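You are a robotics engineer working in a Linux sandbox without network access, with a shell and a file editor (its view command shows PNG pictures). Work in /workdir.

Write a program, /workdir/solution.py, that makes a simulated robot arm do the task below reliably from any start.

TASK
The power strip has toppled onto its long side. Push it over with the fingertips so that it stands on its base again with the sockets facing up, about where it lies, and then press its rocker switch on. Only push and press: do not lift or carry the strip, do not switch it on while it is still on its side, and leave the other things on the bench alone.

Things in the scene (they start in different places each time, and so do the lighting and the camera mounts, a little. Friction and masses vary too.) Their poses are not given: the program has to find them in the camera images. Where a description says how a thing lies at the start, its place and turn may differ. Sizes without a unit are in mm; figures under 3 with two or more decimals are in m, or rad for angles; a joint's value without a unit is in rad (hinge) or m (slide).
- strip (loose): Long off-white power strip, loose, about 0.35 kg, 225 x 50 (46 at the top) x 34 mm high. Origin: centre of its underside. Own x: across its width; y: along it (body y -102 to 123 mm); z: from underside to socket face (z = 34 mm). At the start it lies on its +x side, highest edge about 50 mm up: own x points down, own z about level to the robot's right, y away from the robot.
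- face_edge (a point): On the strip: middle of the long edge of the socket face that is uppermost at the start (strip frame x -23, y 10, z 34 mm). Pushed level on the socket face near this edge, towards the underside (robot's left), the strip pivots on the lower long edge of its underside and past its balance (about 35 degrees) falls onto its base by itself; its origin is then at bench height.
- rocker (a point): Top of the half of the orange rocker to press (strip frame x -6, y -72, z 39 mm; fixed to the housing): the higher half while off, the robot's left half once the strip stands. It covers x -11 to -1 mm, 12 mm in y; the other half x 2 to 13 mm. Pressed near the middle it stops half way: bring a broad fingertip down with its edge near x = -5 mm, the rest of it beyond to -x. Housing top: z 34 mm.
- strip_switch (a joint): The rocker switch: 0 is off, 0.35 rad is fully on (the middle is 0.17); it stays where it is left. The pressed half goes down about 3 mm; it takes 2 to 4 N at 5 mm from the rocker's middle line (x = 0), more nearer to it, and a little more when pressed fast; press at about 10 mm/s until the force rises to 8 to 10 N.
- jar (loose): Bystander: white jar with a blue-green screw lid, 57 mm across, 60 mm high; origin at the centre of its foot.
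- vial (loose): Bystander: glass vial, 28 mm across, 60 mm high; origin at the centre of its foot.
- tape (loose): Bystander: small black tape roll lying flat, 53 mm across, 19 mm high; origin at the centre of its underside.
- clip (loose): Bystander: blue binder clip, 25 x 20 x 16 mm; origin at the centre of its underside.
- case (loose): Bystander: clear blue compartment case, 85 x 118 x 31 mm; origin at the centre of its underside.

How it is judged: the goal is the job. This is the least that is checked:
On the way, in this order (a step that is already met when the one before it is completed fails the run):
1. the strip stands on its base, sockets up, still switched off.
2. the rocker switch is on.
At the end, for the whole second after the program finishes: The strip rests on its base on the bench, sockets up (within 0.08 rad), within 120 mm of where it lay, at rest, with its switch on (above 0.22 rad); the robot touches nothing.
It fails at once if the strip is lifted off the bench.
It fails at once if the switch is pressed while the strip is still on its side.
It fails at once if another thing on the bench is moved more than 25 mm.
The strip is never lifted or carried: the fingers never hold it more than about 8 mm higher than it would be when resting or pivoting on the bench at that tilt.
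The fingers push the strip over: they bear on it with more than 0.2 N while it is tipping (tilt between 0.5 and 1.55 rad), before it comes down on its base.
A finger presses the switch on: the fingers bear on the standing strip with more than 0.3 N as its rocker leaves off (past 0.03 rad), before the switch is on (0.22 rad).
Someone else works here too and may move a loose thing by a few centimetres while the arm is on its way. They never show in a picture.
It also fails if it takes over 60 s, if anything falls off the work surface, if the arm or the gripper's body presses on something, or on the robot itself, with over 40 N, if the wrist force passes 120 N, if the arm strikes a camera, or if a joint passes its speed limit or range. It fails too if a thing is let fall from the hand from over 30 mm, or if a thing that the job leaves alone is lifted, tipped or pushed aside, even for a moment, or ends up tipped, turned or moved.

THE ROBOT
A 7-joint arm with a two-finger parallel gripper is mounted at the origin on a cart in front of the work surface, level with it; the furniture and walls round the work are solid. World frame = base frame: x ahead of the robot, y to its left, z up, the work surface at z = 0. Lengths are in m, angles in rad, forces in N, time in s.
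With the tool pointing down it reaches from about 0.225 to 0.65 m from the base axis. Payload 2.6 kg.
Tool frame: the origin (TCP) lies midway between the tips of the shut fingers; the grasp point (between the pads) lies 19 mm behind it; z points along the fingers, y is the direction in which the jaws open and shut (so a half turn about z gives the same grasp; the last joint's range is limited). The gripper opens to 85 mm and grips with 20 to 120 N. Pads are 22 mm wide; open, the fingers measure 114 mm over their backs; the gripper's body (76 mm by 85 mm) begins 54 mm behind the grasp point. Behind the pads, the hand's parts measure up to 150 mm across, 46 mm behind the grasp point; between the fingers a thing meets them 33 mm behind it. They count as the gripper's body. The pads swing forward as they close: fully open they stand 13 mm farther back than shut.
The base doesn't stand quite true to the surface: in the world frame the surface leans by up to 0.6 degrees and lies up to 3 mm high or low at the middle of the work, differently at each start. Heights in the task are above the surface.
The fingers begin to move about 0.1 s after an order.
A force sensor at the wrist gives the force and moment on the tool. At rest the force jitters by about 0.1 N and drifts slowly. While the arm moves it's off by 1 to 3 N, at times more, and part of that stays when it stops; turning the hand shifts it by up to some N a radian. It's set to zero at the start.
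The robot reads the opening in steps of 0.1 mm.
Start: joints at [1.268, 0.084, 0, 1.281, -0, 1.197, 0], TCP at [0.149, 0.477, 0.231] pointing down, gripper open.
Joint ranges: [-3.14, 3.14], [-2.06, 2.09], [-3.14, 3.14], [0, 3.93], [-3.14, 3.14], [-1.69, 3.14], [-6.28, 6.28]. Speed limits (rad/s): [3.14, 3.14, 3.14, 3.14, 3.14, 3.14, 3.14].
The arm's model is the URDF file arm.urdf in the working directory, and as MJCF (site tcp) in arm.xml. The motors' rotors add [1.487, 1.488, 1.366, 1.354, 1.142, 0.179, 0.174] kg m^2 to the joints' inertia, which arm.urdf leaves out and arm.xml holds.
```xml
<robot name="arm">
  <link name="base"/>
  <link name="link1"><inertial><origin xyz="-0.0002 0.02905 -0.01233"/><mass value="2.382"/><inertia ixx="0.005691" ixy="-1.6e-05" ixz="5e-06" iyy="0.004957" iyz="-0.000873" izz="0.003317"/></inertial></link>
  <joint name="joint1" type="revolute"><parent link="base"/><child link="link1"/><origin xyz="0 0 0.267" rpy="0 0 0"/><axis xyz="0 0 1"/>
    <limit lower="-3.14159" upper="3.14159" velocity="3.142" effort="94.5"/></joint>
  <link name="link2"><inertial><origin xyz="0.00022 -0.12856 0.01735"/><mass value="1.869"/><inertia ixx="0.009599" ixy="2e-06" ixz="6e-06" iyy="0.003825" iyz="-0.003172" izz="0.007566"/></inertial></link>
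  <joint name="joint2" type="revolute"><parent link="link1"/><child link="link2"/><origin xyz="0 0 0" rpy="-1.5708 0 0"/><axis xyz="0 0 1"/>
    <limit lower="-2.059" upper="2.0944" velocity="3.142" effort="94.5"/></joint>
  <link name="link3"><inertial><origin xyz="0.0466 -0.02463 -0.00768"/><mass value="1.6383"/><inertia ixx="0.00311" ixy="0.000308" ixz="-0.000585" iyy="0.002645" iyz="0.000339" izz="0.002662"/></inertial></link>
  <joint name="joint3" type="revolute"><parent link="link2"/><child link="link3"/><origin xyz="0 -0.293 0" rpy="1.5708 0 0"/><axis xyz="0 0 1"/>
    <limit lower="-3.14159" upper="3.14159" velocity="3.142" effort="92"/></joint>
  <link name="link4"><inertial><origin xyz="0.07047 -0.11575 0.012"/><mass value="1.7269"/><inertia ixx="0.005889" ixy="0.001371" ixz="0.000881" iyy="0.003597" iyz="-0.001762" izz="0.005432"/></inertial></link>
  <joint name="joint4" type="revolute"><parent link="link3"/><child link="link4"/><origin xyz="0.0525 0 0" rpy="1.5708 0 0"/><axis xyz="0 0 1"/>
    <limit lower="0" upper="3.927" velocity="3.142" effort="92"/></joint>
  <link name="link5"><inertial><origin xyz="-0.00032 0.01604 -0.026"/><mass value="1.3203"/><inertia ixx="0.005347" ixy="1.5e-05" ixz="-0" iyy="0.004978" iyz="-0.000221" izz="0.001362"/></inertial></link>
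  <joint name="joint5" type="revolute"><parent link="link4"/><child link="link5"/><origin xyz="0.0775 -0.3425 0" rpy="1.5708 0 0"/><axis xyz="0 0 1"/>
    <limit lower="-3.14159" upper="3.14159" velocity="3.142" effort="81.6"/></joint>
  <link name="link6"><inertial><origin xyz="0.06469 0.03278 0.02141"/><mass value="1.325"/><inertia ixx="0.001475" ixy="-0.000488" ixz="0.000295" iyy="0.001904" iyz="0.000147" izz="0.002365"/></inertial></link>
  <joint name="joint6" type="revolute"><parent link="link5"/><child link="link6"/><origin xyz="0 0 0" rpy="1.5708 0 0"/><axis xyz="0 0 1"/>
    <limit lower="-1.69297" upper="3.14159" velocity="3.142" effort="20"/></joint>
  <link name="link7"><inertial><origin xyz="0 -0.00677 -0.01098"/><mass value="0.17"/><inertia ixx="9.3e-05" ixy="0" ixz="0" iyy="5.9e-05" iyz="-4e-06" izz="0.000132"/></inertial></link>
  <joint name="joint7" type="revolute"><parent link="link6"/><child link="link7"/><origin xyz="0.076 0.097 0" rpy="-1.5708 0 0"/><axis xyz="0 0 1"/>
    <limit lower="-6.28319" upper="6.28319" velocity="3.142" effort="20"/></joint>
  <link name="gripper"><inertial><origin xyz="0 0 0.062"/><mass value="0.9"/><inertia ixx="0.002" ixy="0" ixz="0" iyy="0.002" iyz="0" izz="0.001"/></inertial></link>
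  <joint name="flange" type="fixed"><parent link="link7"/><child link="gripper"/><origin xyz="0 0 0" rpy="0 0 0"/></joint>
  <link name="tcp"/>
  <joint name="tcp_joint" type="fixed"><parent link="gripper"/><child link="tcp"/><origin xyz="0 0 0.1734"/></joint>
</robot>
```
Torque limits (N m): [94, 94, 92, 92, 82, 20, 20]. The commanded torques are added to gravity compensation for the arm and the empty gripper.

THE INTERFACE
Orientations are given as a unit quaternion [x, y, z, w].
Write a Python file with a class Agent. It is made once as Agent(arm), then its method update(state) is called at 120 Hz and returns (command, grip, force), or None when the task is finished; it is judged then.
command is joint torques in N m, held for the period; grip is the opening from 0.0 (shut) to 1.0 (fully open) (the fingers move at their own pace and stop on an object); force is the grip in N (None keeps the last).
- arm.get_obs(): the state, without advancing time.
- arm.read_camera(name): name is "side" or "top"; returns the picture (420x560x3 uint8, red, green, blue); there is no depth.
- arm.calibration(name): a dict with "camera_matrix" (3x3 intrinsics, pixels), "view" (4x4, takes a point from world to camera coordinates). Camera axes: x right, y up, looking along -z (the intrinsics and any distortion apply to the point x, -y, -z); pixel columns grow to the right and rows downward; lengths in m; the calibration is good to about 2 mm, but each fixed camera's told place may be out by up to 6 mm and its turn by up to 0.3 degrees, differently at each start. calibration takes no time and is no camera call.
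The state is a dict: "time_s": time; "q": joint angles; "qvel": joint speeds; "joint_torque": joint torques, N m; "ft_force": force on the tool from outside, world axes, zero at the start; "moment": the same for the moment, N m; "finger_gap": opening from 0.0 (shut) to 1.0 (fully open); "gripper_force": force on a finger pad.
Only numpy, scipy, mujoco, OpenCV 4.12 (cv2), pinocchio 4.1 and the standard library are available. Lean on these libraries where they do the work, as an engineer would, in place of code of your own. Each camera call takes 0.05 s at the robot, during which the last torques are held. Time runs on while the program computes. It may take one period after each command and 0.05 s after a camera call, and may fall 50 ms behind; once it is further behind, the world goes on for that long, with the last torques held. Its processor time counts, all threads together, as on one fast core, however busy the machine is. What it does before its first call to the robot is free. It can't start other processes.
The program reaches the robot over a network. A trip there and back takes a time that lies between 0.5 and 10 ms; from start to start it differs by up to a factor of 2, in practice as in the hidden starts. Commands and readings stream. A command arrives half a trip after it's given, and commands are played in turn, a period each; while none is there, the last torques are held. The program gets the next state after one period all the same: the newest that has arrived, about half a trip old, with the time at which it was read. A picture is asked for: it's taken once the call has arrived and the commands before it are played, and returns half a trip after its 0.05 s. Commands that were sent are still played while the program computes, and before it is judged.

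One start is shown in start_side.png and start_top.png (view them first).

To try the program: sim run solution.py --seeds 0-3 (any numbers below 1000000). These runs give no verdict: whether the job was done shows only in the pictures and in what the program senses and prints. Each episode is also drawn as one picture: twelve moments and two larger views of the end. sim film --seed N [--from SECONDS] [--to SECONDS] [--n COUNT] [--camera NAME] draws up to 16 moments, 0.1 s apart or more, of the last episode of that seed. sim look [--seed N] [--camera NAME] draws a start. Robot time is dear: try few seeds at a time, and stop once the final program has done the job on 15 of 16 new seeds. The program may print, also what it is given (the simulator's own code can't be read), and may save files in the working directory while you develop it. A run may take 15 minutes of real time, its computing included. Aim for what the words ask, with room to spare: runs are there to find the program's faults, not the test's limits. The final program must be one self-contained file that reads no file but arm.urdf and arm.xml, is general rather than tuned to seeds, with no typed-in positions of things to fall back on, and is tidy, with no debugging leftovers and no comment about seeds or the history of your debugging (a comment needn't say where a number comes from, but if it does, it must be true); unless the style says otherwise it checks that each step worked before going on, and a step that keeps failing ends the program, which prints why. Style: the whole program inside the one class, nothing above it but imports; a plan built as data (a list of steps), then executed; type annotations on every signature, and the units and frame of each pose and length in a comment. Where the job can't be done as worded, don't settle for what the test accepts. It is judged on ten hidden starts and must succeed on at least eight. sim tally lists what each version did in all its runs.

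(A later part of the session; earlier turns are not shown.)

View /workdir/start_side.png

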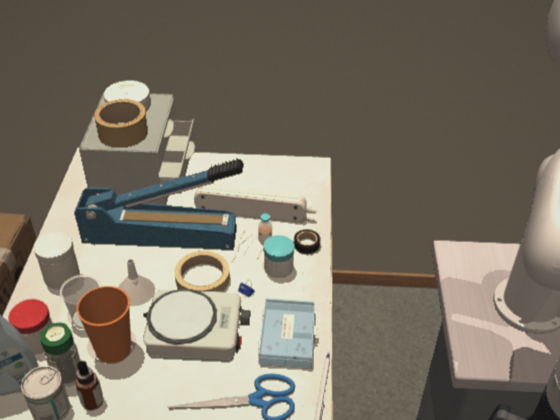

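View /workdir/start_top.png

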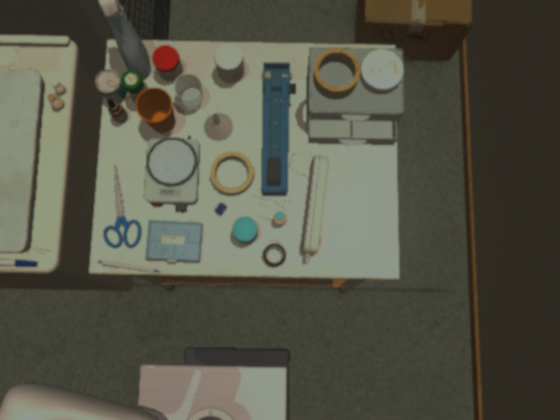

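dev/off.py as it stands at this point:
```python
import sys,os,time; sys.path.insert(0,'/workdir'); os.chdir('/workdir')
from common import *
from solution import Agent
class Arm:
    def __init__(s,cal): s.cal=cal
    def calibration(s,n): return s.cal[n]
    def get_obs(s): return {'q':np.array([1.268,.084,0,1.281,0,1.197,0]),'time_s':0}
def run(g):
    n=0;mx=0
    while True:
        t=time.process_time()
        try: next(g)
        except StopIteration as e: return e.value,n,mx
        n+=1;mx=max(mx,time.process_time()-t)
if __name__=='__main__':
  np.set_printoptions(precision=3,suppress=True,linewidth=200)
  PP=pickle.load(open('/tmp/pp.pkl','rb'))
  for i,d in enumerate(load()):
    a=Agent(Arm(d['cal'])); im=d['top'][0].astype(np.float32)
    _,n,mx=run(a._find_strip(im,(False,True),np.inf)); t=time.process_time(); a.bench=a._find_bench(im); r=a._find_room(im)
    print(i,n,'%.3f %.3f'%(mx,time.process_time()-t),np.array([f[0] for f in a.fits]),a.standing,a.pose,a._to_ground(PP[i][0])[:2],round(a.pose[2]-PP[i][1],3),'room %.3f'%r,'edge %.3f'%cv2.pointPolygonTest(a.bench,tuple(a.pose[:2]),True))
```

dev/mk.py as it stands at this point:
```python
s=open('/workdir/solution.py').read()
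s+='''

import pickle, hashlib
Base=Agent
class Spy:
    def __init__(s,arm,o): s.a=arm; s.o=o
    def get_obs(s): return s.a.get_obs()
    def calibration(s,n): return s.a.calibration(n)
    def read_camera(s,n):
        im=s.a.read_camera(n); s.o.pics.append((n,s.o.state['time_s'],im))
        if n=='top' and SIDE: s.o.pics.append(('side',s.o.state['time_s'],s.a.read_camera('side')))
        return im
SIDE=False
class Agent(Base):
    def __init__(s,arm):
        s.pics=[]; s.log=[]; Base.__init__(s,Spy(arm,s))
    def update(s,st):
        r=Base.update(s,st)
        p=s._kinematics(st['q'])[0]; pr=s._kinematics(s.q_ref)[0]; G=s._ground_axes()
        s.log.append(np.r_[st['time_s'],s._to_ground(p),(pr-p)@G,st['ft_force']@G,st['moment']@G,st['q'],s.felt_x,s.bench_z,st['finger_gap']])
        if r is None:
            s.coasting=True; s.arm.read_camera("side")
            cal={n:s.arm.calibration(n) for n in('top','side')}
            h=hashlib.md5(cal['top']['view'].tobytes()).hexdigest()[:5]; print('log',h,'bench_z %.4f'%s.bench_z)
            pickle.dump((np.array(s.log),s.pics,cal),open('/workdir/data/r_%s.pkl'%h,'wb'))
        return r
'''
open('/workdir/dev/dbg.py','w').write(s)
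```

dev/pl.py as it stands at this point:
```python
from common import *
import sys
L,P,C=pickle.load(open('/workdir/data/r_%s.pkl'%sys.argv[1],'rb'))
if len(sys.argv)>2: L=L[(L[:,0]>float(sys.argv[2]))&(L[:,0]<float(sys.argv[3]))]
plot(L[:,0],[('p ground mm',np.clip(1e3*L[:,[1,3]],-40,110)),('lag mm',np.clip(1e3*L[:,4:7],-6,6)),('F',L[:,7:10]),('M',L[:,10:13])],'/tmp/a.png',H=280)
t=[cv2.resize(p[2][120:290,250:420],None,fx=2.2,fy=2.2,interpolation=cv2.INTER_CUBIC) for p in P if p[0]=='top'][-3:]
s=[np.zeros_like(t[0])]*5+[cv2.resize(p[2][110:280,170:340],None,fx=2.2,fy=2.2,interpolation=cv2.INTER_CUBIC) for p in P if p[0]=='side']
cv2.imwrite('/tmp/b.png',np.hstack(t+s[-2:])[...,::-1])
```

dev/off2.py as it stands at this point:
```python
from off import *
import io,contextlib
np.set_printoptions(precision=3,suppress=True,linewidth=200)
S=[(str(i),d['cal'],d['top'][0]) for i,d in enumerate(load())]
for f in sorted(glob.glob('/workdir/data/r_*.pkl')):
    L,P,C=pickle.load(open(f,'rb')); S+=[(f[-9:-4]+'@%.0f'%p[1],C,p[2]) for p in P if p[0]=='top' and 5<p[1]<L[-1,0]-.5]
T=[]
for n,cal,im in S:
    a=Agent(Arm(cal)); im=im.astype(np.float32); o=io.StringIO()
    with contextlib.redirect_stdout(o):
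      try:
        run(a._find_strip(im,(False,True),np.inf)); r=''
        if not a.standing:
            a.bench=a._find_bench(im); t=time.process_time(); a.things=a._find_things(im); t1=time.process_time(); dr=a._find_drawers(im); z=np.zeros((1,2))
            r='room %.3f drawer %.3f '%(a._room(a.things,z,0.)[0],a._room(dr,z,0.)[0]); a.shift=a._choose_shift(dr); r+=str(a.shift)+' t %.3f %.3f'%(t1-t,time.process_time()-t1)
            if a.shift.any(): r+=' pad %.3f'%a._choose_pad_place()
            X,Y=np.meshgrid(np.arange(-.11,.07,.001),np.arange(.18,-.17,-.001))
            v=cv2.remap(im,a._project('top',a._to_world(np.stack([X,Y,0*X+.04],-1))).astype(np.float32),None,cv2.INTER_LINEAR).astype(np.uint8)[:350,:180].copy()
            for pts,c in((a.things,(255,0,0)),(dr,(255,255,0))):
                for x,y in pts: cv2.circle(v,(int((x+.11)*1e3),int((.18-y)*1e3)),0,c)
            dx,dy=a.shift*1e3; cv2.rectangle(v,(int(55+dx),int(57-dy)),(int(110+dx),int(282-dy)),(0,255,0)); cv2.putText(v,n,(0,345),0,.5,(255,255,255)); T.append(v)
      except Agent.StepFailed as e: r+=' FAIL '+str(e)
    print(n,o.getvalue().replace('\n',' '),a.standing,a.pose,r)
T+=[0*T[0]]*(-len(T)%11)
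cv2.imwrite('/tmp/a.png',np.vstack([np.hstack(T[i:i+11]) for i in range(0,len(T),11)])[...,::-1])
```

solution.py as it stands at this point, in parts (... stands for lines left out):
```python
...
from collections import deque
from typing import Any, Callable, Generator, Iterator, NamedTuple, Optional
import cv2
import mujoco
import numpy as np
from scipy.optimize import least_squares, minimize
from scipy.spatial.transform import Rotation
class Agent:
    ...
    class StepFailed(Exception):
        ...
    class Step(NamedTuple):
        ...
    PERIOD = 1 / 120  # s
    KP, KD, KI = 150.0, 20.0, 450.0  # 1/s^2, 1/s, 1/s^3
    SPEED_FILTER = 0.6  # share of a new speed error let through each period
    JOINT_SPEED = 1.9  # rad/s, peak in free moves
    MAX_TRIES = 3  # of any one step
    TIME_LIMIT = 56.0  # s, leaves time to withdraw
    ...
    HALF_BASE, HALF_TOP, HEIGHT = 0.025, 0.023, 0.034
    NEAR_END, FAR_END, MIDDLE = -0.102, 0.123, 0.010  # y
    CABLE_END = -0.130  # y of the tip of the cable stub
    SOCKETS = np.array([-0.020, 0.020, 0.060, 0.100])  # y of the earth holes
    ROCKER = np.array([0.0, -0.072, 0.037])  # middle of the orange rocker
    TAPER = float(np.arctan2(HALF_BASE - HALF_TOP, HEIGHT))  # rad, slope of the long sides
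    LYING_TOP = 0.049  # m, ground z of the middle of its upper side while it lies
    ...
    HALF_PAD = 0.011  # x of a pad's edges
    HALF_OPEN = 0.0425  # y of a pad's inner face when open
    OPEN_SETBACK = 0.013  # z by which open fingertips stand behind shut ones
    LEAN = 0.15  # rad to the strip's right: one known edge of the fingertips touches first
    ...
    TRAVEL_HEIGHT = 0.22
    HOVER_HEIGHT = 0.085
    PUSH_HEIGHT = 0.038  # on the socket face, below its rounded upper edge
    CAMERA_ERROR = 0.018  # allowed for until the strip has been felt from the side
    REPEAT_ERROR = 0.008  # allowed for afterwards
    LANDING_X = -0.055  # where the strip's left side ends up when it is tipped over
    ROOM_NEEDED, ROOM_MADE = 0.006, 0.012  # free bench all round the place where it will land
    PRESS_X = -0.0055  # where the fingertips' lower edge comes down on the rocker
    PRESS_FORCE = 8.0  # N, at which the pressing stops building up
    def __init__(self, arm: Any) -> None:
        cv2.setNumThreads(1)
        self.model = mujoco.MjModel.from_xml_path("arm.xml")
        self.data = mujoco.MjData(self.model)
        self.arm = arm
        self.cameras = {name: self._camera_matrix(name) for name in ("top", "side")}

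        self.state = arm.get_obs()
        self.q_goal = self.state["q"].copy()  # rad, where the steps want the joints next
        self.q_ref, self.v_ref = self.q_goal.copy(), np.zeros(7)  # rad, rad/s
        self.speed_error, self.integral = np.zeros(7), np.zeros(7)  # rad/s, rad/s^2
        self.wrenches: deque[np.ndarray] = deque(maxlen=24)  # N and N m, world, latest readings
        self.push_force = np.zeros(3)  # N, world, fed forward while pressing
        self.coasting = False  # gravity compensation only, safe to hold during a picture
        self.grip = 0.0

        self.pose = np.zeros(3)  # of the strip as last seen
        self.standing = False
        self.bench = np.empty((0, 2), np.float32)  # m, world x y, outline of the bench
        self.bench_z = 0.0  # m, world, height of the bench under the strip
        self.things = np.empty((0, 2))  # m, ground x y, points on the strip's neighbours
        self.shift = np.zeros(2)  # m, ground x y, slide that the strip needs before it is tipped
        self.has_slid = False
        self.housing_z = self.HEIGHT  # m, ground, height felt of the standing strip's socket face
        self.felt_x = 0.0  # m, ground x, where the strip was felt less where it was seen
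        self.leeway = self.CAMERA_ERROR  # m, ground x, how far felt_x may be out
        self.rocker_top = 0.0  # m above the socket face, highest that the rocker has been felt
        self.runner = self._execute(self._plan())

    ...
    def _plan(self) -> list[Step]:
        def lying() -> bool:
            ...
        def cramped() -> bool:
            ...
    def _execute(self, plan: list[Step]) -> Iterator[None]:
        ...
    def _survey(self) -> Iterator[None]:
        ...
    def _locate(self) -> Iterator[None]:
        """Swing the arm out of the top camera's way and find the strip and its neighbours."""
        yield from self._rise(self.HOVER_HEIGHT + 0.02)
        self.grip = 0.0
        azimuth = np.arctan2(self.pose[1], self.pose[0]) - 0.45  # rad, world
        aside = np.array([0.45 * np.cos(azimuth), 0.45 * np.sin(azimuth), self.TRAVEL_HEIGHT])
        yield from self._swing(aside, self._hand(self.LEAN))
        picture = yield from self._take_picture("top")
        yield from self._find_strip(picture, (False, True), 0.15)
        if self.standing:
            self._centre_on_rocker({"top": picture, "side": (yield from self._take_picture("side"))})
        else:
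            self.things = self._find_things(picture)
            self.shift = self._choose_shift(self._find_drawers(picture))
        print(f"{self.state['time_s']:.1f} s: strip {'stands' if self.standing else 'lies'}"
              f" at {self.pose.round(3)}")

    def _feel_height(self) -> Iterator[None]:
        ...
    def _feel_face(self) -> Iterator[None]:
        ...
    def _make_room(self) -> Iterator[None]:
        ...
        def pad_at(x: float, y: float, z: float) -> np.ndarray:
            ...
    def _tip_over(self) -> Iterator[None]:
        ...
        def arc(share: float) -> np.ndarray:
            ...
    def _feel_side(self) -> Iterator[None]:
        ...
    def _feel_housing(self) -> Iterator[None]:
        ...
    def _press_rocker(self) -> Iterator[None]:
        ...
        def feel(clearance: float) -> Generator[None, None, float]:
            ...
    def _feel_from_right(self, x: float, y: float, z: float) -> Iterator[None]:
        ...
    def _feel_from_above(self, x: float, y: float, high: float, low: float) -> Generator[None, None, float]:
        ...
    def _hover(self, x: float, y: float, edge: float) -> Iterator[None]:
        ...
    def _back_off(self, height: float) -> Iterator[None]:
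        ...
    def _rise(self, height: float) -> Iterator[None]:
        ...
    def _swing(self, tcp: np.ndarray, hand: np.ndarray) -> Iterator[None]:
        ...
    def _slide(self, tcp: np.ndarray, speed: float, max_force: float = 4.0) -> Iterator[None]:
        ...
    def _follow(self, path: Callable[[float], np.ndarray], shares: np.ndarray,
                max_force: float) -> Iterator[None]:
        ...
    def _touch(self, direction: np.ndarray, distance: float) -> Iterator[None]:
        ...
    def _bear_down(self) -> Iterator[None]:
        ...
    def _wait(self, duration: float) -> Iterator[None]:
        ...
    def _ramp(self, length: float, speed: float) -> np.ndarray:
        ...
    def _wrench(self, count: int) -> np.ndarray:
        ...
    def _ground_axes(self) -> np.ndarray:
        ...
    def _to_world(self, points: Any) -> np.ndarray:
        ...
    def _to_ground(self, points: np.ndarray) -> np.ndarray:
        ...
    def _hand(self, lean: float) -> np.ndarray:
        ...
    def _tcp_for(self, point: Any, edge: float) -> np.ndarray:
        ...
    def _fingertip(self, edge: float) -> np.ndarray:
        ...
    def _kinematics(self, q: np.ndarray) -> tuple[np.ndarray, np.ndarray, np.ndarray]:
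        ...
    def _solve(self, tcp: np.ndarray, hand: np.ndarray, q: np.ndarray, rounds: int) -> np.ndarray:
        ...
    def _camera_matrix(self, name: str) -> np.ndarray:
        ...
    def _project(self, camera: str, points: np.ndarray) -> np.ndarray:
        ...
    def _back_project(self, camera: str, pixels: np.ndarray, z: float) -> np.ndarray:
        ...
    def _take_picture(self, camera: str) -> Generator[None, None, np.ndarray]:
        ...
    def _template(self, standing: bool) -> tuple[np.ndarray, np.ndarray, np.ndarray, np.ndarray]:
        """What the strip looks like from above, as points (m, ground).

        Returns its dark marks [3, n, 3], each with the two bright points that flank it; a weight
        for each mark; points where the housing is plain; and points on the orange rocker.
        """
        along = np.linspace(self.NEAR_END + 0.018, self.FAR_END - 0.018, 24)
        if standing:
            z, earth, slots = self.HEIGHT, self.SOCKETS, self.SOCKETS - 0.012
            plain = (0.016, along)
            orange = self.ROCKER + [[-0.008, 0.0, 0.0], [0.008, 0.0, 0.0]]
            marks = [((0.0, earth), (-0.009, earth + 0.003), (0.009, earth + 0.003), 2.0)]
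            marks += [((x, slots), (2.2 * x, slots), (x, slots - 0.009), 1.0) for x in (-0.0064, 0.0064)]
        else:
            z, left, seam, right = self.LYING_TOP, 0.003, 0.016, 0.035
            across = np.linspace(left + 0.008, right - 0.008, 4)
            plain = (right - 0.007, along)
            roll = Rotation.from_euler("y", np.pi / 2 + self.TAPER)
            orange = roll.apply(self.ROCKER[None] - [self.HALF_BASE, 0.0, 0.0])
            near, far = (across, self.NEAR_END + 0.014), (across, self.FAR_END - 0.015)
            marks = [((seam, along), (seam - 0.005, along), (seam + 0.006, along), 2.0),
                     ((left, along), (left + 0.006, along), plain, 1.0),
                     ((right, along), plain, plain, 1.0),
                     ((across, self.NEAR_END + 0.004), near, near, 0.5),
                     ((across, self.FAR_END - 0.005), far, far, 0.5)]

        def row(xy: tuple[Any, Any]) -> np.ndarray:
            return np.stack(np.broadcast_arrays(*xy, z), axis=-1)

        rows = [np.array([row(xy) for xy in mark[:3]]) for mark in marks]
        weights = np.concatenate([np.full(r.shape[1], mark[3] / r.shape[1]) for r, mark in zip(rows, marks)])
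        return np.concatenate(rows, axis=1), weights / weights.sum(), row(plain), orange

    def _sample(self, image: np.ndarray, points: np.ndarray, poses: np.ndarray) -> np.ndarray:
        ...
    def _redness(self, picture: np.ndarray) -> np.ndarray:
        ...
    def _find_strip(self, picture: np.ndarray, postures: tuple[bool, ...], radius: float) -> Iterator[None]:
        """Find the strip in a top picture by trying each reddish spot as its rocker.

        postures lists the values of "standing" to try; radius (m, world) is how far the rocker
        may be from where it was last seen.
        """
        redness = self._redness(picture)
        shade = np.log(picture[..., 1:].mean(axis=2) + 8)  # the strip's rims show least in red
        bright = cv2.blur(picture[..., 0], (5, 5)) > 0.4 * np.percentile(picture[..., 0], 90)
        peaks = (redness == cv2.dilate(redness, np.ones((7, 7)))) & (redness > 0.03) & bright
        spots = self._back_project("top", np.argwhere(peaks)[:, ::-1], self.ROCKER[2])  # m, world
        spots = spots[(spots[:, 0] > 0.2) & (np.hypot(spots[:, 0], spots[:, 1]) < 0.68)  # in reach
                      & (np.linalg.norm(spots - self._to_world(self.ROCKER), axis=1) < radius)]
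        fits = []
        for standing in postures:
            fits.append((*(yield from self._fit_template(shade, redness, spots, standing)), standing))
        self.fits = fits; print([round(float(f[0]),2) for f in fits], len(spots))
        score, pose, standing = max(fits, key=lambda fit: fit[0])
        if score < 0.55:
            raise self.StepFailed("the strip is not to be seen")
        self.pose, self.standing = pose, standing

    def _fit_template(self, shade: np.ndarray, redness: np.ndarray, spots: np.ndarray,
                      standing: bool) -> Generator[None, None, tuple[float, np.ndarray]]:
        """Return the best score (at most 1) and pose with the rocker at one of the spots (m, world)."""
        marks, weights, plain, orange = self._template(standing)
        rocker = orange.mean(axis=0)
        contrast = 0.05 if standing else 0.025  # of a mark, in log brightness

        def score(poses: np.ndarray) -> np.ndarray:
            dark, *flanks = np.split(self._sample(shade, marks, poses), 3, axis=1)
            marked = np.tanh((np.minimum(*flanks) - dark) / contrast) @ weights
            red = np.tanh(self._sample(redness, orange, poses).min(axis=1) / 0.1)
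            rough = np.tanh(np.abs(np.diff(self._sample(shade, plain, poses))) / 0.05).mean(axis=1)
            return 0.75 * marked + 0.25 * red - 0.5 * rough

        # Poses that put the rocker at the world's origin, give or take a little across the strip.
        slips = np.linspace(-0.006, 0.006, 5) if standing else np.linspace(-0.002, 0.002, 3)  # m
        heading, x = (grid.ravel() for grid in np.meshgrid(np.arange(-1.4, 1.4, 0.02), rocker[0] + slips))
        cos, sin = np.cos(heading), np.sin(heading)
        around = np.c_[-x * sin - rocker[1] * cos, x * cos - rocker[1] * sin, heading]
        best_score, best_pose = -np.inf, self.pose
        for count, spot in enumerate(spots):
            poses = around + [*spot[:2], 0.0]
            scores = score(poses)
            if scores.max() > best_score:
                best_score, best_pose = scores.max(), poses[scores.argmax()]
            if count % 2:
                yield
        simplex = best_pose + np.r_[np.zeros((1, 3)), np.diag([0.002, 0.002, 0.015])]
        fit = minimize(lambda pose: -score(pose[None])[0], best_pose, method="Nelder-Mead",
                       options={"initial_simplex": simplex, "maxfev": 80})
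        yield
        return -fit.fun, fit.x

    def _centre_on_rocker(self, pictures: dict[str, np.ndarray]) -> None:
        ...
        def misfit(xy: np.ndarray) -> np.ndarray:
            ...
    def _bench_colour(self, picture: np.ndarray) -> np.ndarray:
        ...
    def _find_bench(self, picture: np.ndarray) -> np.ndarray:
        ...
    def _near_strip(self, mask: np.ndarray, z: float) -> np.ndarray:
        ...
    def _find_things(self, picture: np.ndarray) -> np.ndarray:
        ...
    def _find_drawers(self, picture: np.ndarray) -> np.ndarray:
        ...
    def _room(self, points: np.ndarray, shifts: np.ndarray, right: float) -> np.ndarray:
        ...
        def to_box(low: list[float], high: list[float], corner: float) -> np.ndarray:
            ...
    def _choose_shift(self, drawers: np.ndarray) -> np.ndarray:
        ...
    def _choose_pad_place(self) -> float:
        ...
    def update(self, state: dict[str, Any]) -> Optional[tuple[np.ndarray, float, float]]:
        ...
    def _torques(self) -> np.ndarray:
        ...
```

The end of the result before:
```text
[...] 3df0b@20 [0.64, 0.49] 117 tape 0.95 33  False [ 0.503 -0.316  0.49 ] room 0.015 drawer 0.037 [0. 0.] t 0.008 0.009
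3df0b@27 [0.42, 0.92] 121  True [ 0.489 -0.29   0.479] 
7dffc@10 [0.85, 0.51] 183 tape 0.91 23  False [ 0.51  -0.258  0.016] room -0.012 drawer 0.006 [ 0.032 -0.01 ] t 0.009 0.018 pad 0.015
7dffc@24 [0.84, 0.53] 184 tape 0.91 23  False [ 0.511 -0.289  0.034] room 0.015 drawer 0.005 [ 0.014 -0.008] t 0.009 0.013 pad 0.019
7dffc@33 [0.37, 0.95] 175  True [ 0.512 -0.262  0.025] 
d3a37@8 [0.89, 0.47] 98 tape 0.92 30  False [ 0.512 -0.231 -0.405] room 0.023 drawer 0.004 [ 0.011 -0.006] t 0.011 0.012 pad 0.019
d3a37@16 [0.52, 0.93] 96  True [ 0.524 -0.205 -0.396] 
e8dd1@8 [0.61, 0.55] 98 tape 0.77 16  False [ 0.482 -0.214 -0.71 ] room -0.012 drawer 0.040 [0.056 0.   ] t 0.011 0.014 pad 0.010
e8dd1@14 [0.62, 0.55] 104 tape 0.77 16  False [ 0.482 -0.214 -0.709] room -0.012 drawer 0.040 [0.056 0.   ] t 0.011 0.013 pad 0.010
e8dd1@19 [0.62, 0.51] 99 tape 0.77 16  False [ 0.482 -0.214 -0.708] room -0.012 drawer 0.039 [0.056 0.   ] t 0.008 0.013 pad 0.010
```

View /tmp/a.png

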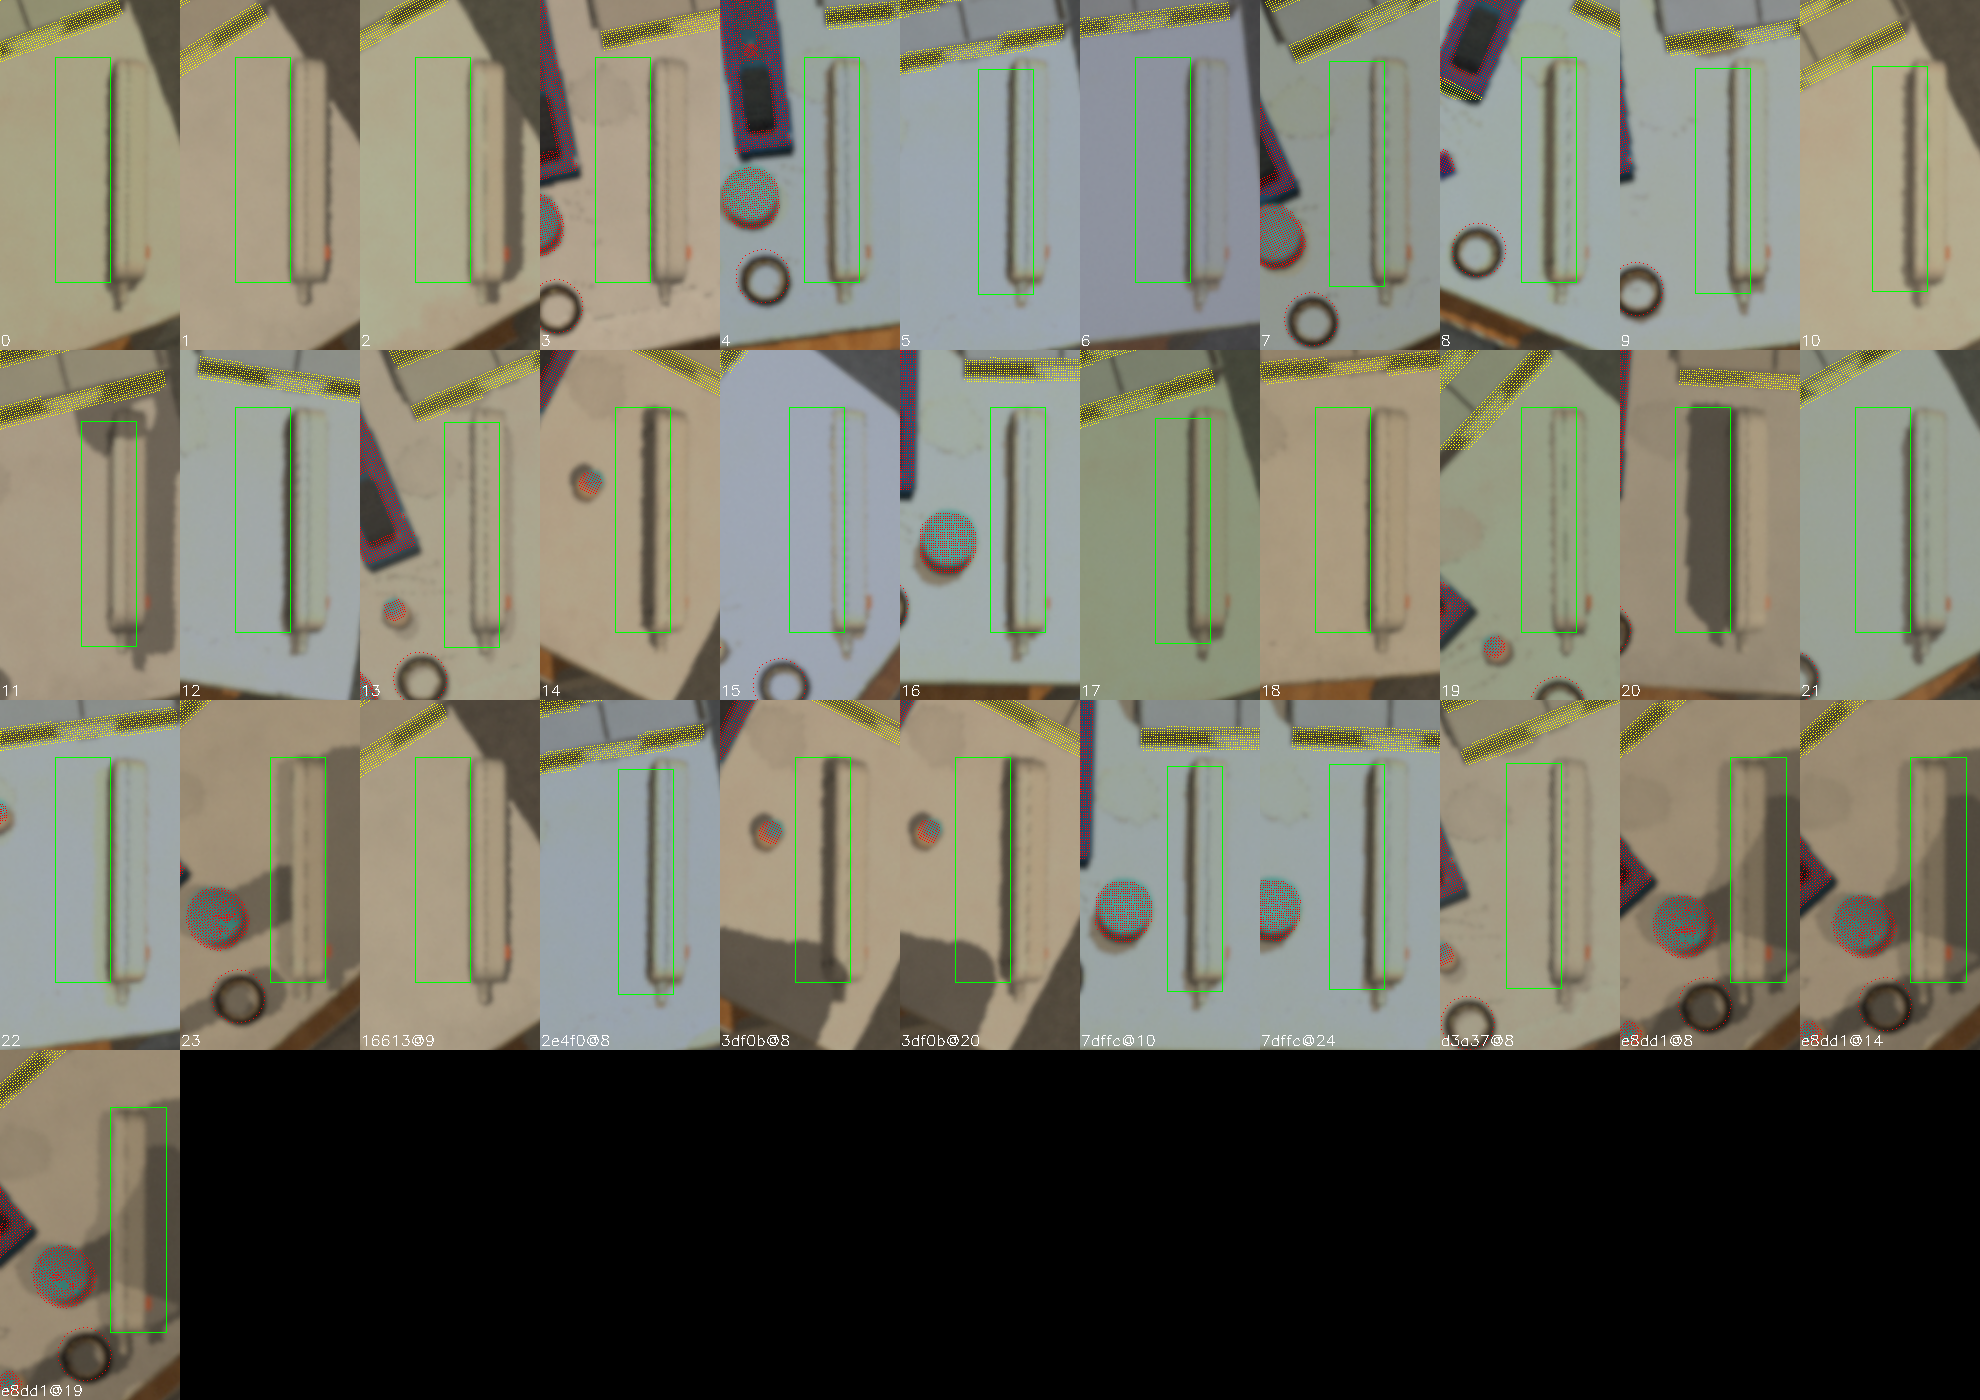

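```bash
cd /workdir; python - <<'E'
s=open('solution.py').read()
def rep(a,b):
    global s
    assert s.count(a)==1,a
    s=s.replace(a,b)
def between(a,b,new):
    global s
    i=s.index(a); j=s.index(b,i); s=s[:i]+new+s[j:]
rep("((left, along), (left + 0.006, along), plain, 1.0)","((left, along), (left + 0.006, along), (left + 0.007, along), 1.0)")
rep("contrast = 0.05 if standing else 0.025  # of a mark, in log brightness","contrast, colour = (0.05, 0.1) if standing else (0.02, 0.06)  # that count as clear, in log units")
rep(".min(axis=1) / 0.1)",".min(axis=1) / colour)")
between("        fits = []\n","    def _fit_template",'''        for standing in postures:
            score, pose = yield from self._fit_template(shade, redness, spots, standing)
            print(standing, round(float(score),2), len(spots))
            if score > (0.75 if standing else 0.55):
                self.pose, self.standing = pose, standing
                return
        self.aside = min(self.aside + 0.25, 0.95)  # the arm's shadow may be to blame
        raise self.StepFailed("the strip is not to be seen lying or standing")

''')
rep("(False, True), 0.15","(True, False), 0.15")
rep("self.pose[0]) - 0.45  # rad, world","self.pose[0]) - self.aside  # rad, world")
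rep("        aside = np.array([0.45 * np.cos(azimuth), 0.45 * np.sin(azimuth), self.TRAVEL_HEIGHT])\n        yield from self._swing(aside,","        tcp = np.array([0.45 * np.cos(azimuth), 0.45 * np.sin(azimuth), self.TRAVEL_HEIGHT])  # m, world\n        yield from self._swing(tcp,")
rep("        self.grip = 0.0\n\n","        self.grip = 0.0\n        self.aside = 0.5  # rad about the base, how far right of the strip the arm waits for a picture\n\n")
open('solution.py','w').write(s)
E
cd dev; cat > off3.py <<'E'
from off import *
import io,contextlib
S=[(str(i),d['cal'],d['top'][0]) for i,d in enumerate(load())]
for f in sorted(glob.glob('/workdir/data/r_*.pkl')):
    L,P,C=pickle.load(open(f,'rb')); S+=[(f[-9:-4]+'@%.0f'%p[1],C,p[2]) for p in P if p[0]=='top' and 5<p[1]<L[-1,0]-.5]
for n,cal,im in S:
    a=Agent(Arm(cal)); im=im.astype(np.float32); got=[]
    f=a._fit_template
    def spy(*x):
        got[:]=x; return (yield from f(*x))
    a._fit_template=spy
    with contextlib.redirect_stdout(io.StringIO()):
        try: run(a._find_strip(im,(False,),np.inf))
        except Agent.StepFailed: pass
    sc,p=run(f(*got))[0]; sp=got[2]; far=sp[np.linalg.norm(sp-a._to_world([.038,-.072,.037]),axis=1)>.015]
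    print(n,'%.2f %.2f'%(sc,run(f(got[0],got[1],far,False))[0][0]),end=' | ')
E
python off3.py; cd ..; python dev/mk.py; sed 's/self._choose_shift(self._find_drawers(picture))/self._choose_shift(np.empty((0,2)))/' dev/dbg.py > dev/dbg_nodrawer.py; sim run dev/dbg_nodrawer.py --seeds 4; cd dev; python pl.py 2e4f0 11 17; cp /tmp/a.png /tmp/c.png; cd ..; sim run dev/dbg.py --seeds 4;  sim run dev/dbg.py --seeds 23; cd dev; python pl.py 2e4f0 11 26
```

View /tmp/c.png

View /tmp/a.png

```text
0 0.90 0.42 | 1 0.96 0.37 | 2 0.89 0.39 | 3 0.92 0.41 | 4 0.96 0.46 | 5 0.93 0.42 | 6 0.90 0.41 | 7 0.94 0.61 | 8 0.83 0.42 | 9 0.94 0.44 | 10 0.87 0.37 | 11 0.80 0.36 | 12 0.82 0.42 | 13 0.94 0.36 | 14 0.68 0.40 | 15 0.95 0.45 | 16 0.93 0.40 | 17 0.89 0.37 | 18 0.88 0.38 | 19 0.89 0.34 | 20 0.85 0.38 | 21 0.94 0.42 | 22 0.93 0.44 | 23 0.91 0.36 | 16613@9 0.96 0.37 | 16613@17 0.36 0.36 | 2e4f0@8 0.92 0.43 | 2e4f0@16 0.47 0.47 | 2e4f0@28 0.41 0.41 | 3df0b@8 0.65 0.40 | 3df0b@20 0.71 0.39 | 3df0b@27 0.44 0.44 | 7dffc@10 0.91 0.40 | 7dffc@24 0.90 0.37 | 7dffc@33 0.39 0.39 | d3a37@8 0.93 0.37 | d3a37@16 0.61 0.33 | e8dd1@8 0.72 0.31 | e8dd1@14 0.72 0.32 | e8dd1@19 0.72 0.30 | seed 4: ran (30.88 s)
  peaks (forces smoothed over 0.04 s; joint_speed as a share of its limit): {'wrist_N': 8.53, 'joint_speed': 0.61}
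  printed:
    False 0.93 151
    True 0.38 19
    False 0.92 19
    tape 0.93 23
    3.8 s: strip lies at [ 0.511 -0.311 -0.207]
    True 0.36 19
    False 0.92 19
    tape 0.92 23
    8.5 s: strip lies at [ 0.509 -0.31  -0.208]
    felt_x -0.0003 shift [0. 0.] room [inf]
    True 0.93 11
    top 0.3 52 [[-0.0008 -0.0715  0.037 ]]
    side 0.32 39 [[-0.01  -0.065  0.037]]
    17.1 s: strip stands at [ 0.521 -0.286 -0.262]
    felt_x -0.0019 shift [0. 0.] room [inf]
    28.4 s: rocker pressed from 4.9 to 1.4 mm above the socket face
    Done: the strip stands on its base and its switch is on.
    log 2e4f0 bench_z 0.0035
seed 4 drawn, picture: /workdir/pics/film_35_4.png
1 run
seed 4: ran (42.19 s)
  peaks (forces smoothed over 0.04 s; joint_speed as a share of its limit): {'wrist_N': 8.78, 'joint_speed': 0.61}
  printed:
    False 0.93 151
    True 0.38 19
    False 0.92 19
    tape 0.93 23
    3.8 s: strip lies at [ 0.511 -0.311 -0.207]
    True 0.36 19
    False 0.92 19
    tape 0.92 23
    8.5 s: strip lies at [ 0.509 -0.31  -0.208]
    felt_x -0.0003 shift [ 0.023 -0.013] room [inf]
    True 0.3 24
    False 0.9 24
    tape 0.92 23
    20.7 s: strip lies at [ 0.494 -0.331 -0.152]
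    felt_x 0.0001 shift [0. 0.] room [inf]
    True 0.95 16
    top 0.3 53 [[-0.0009 -0.0697  0.037 ]]
    side 0.33 37 [[-0.01  -0.062  0.037]]
    28.4 s: strip stands at [ 0.504 -0.305 -0.166]
    felt_x -0.0009 shift [0. 0.] room [inf]
    39.8 s: rocker pressed from 5.0 to 1.4 mm above the socket face
    Done: the strip stands on its base and its switch is on.
    log 2e4f0 bench_z 0.0035
seed 4 drawn, picture: /workdir/pics/film_36_4.png
1 run
seed 23: ran (43.19 s)
  peaks (forces smoothed over 0.04 s; joint_speed as a share of its limit): {'wrist_N': 8.46, 'joint_speed': 0.61}; upsets: ['strip was moved 27 mm at 2.1 s']
  printed:
    False 0.91 112
    True 0.4 24
    False 0.82 24
    tape 0.77 15
    3.6 s: strip lies at [ 0.481 -0.213 -0.714]
    True 0.4 37
    False 0.77 37
    tape 0.77 17
    8.4 s: strip lies at [ 0.481 -0.214 -0.712]
    felt_x -0.0041 shift [0.056 0.   ] room [-0.012]
    True 0.35 35
    False 0.57 35
    tape 0.74 15
    21.8 s: strip lies at [ 0.442 -0.253 -0.723]
    felt_x -0.0029 shift [0. 0.] room [0.009]
    True 0.81 24
    top 0.31 51 [[-0.0008 -0.0732  0.037 ]]
    side 0.32 52 [[-0.0072 -0.0774  0.037 ]]
    29.2 s: strip stands at [ 0.461 -0.234 -0.712]
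    felt_x -0.0046 shift [0. 0.] room [0.009]
    40.8 s: rocker pressed from 4.7 to 1.1 mm above the socket face
    Done: the strip stands on its base and its switch is on.
    log e8dd1 bench_z 0.0035
seed 23 drawn, picture: /workdir/pics/film_37_23.png
1 run
```

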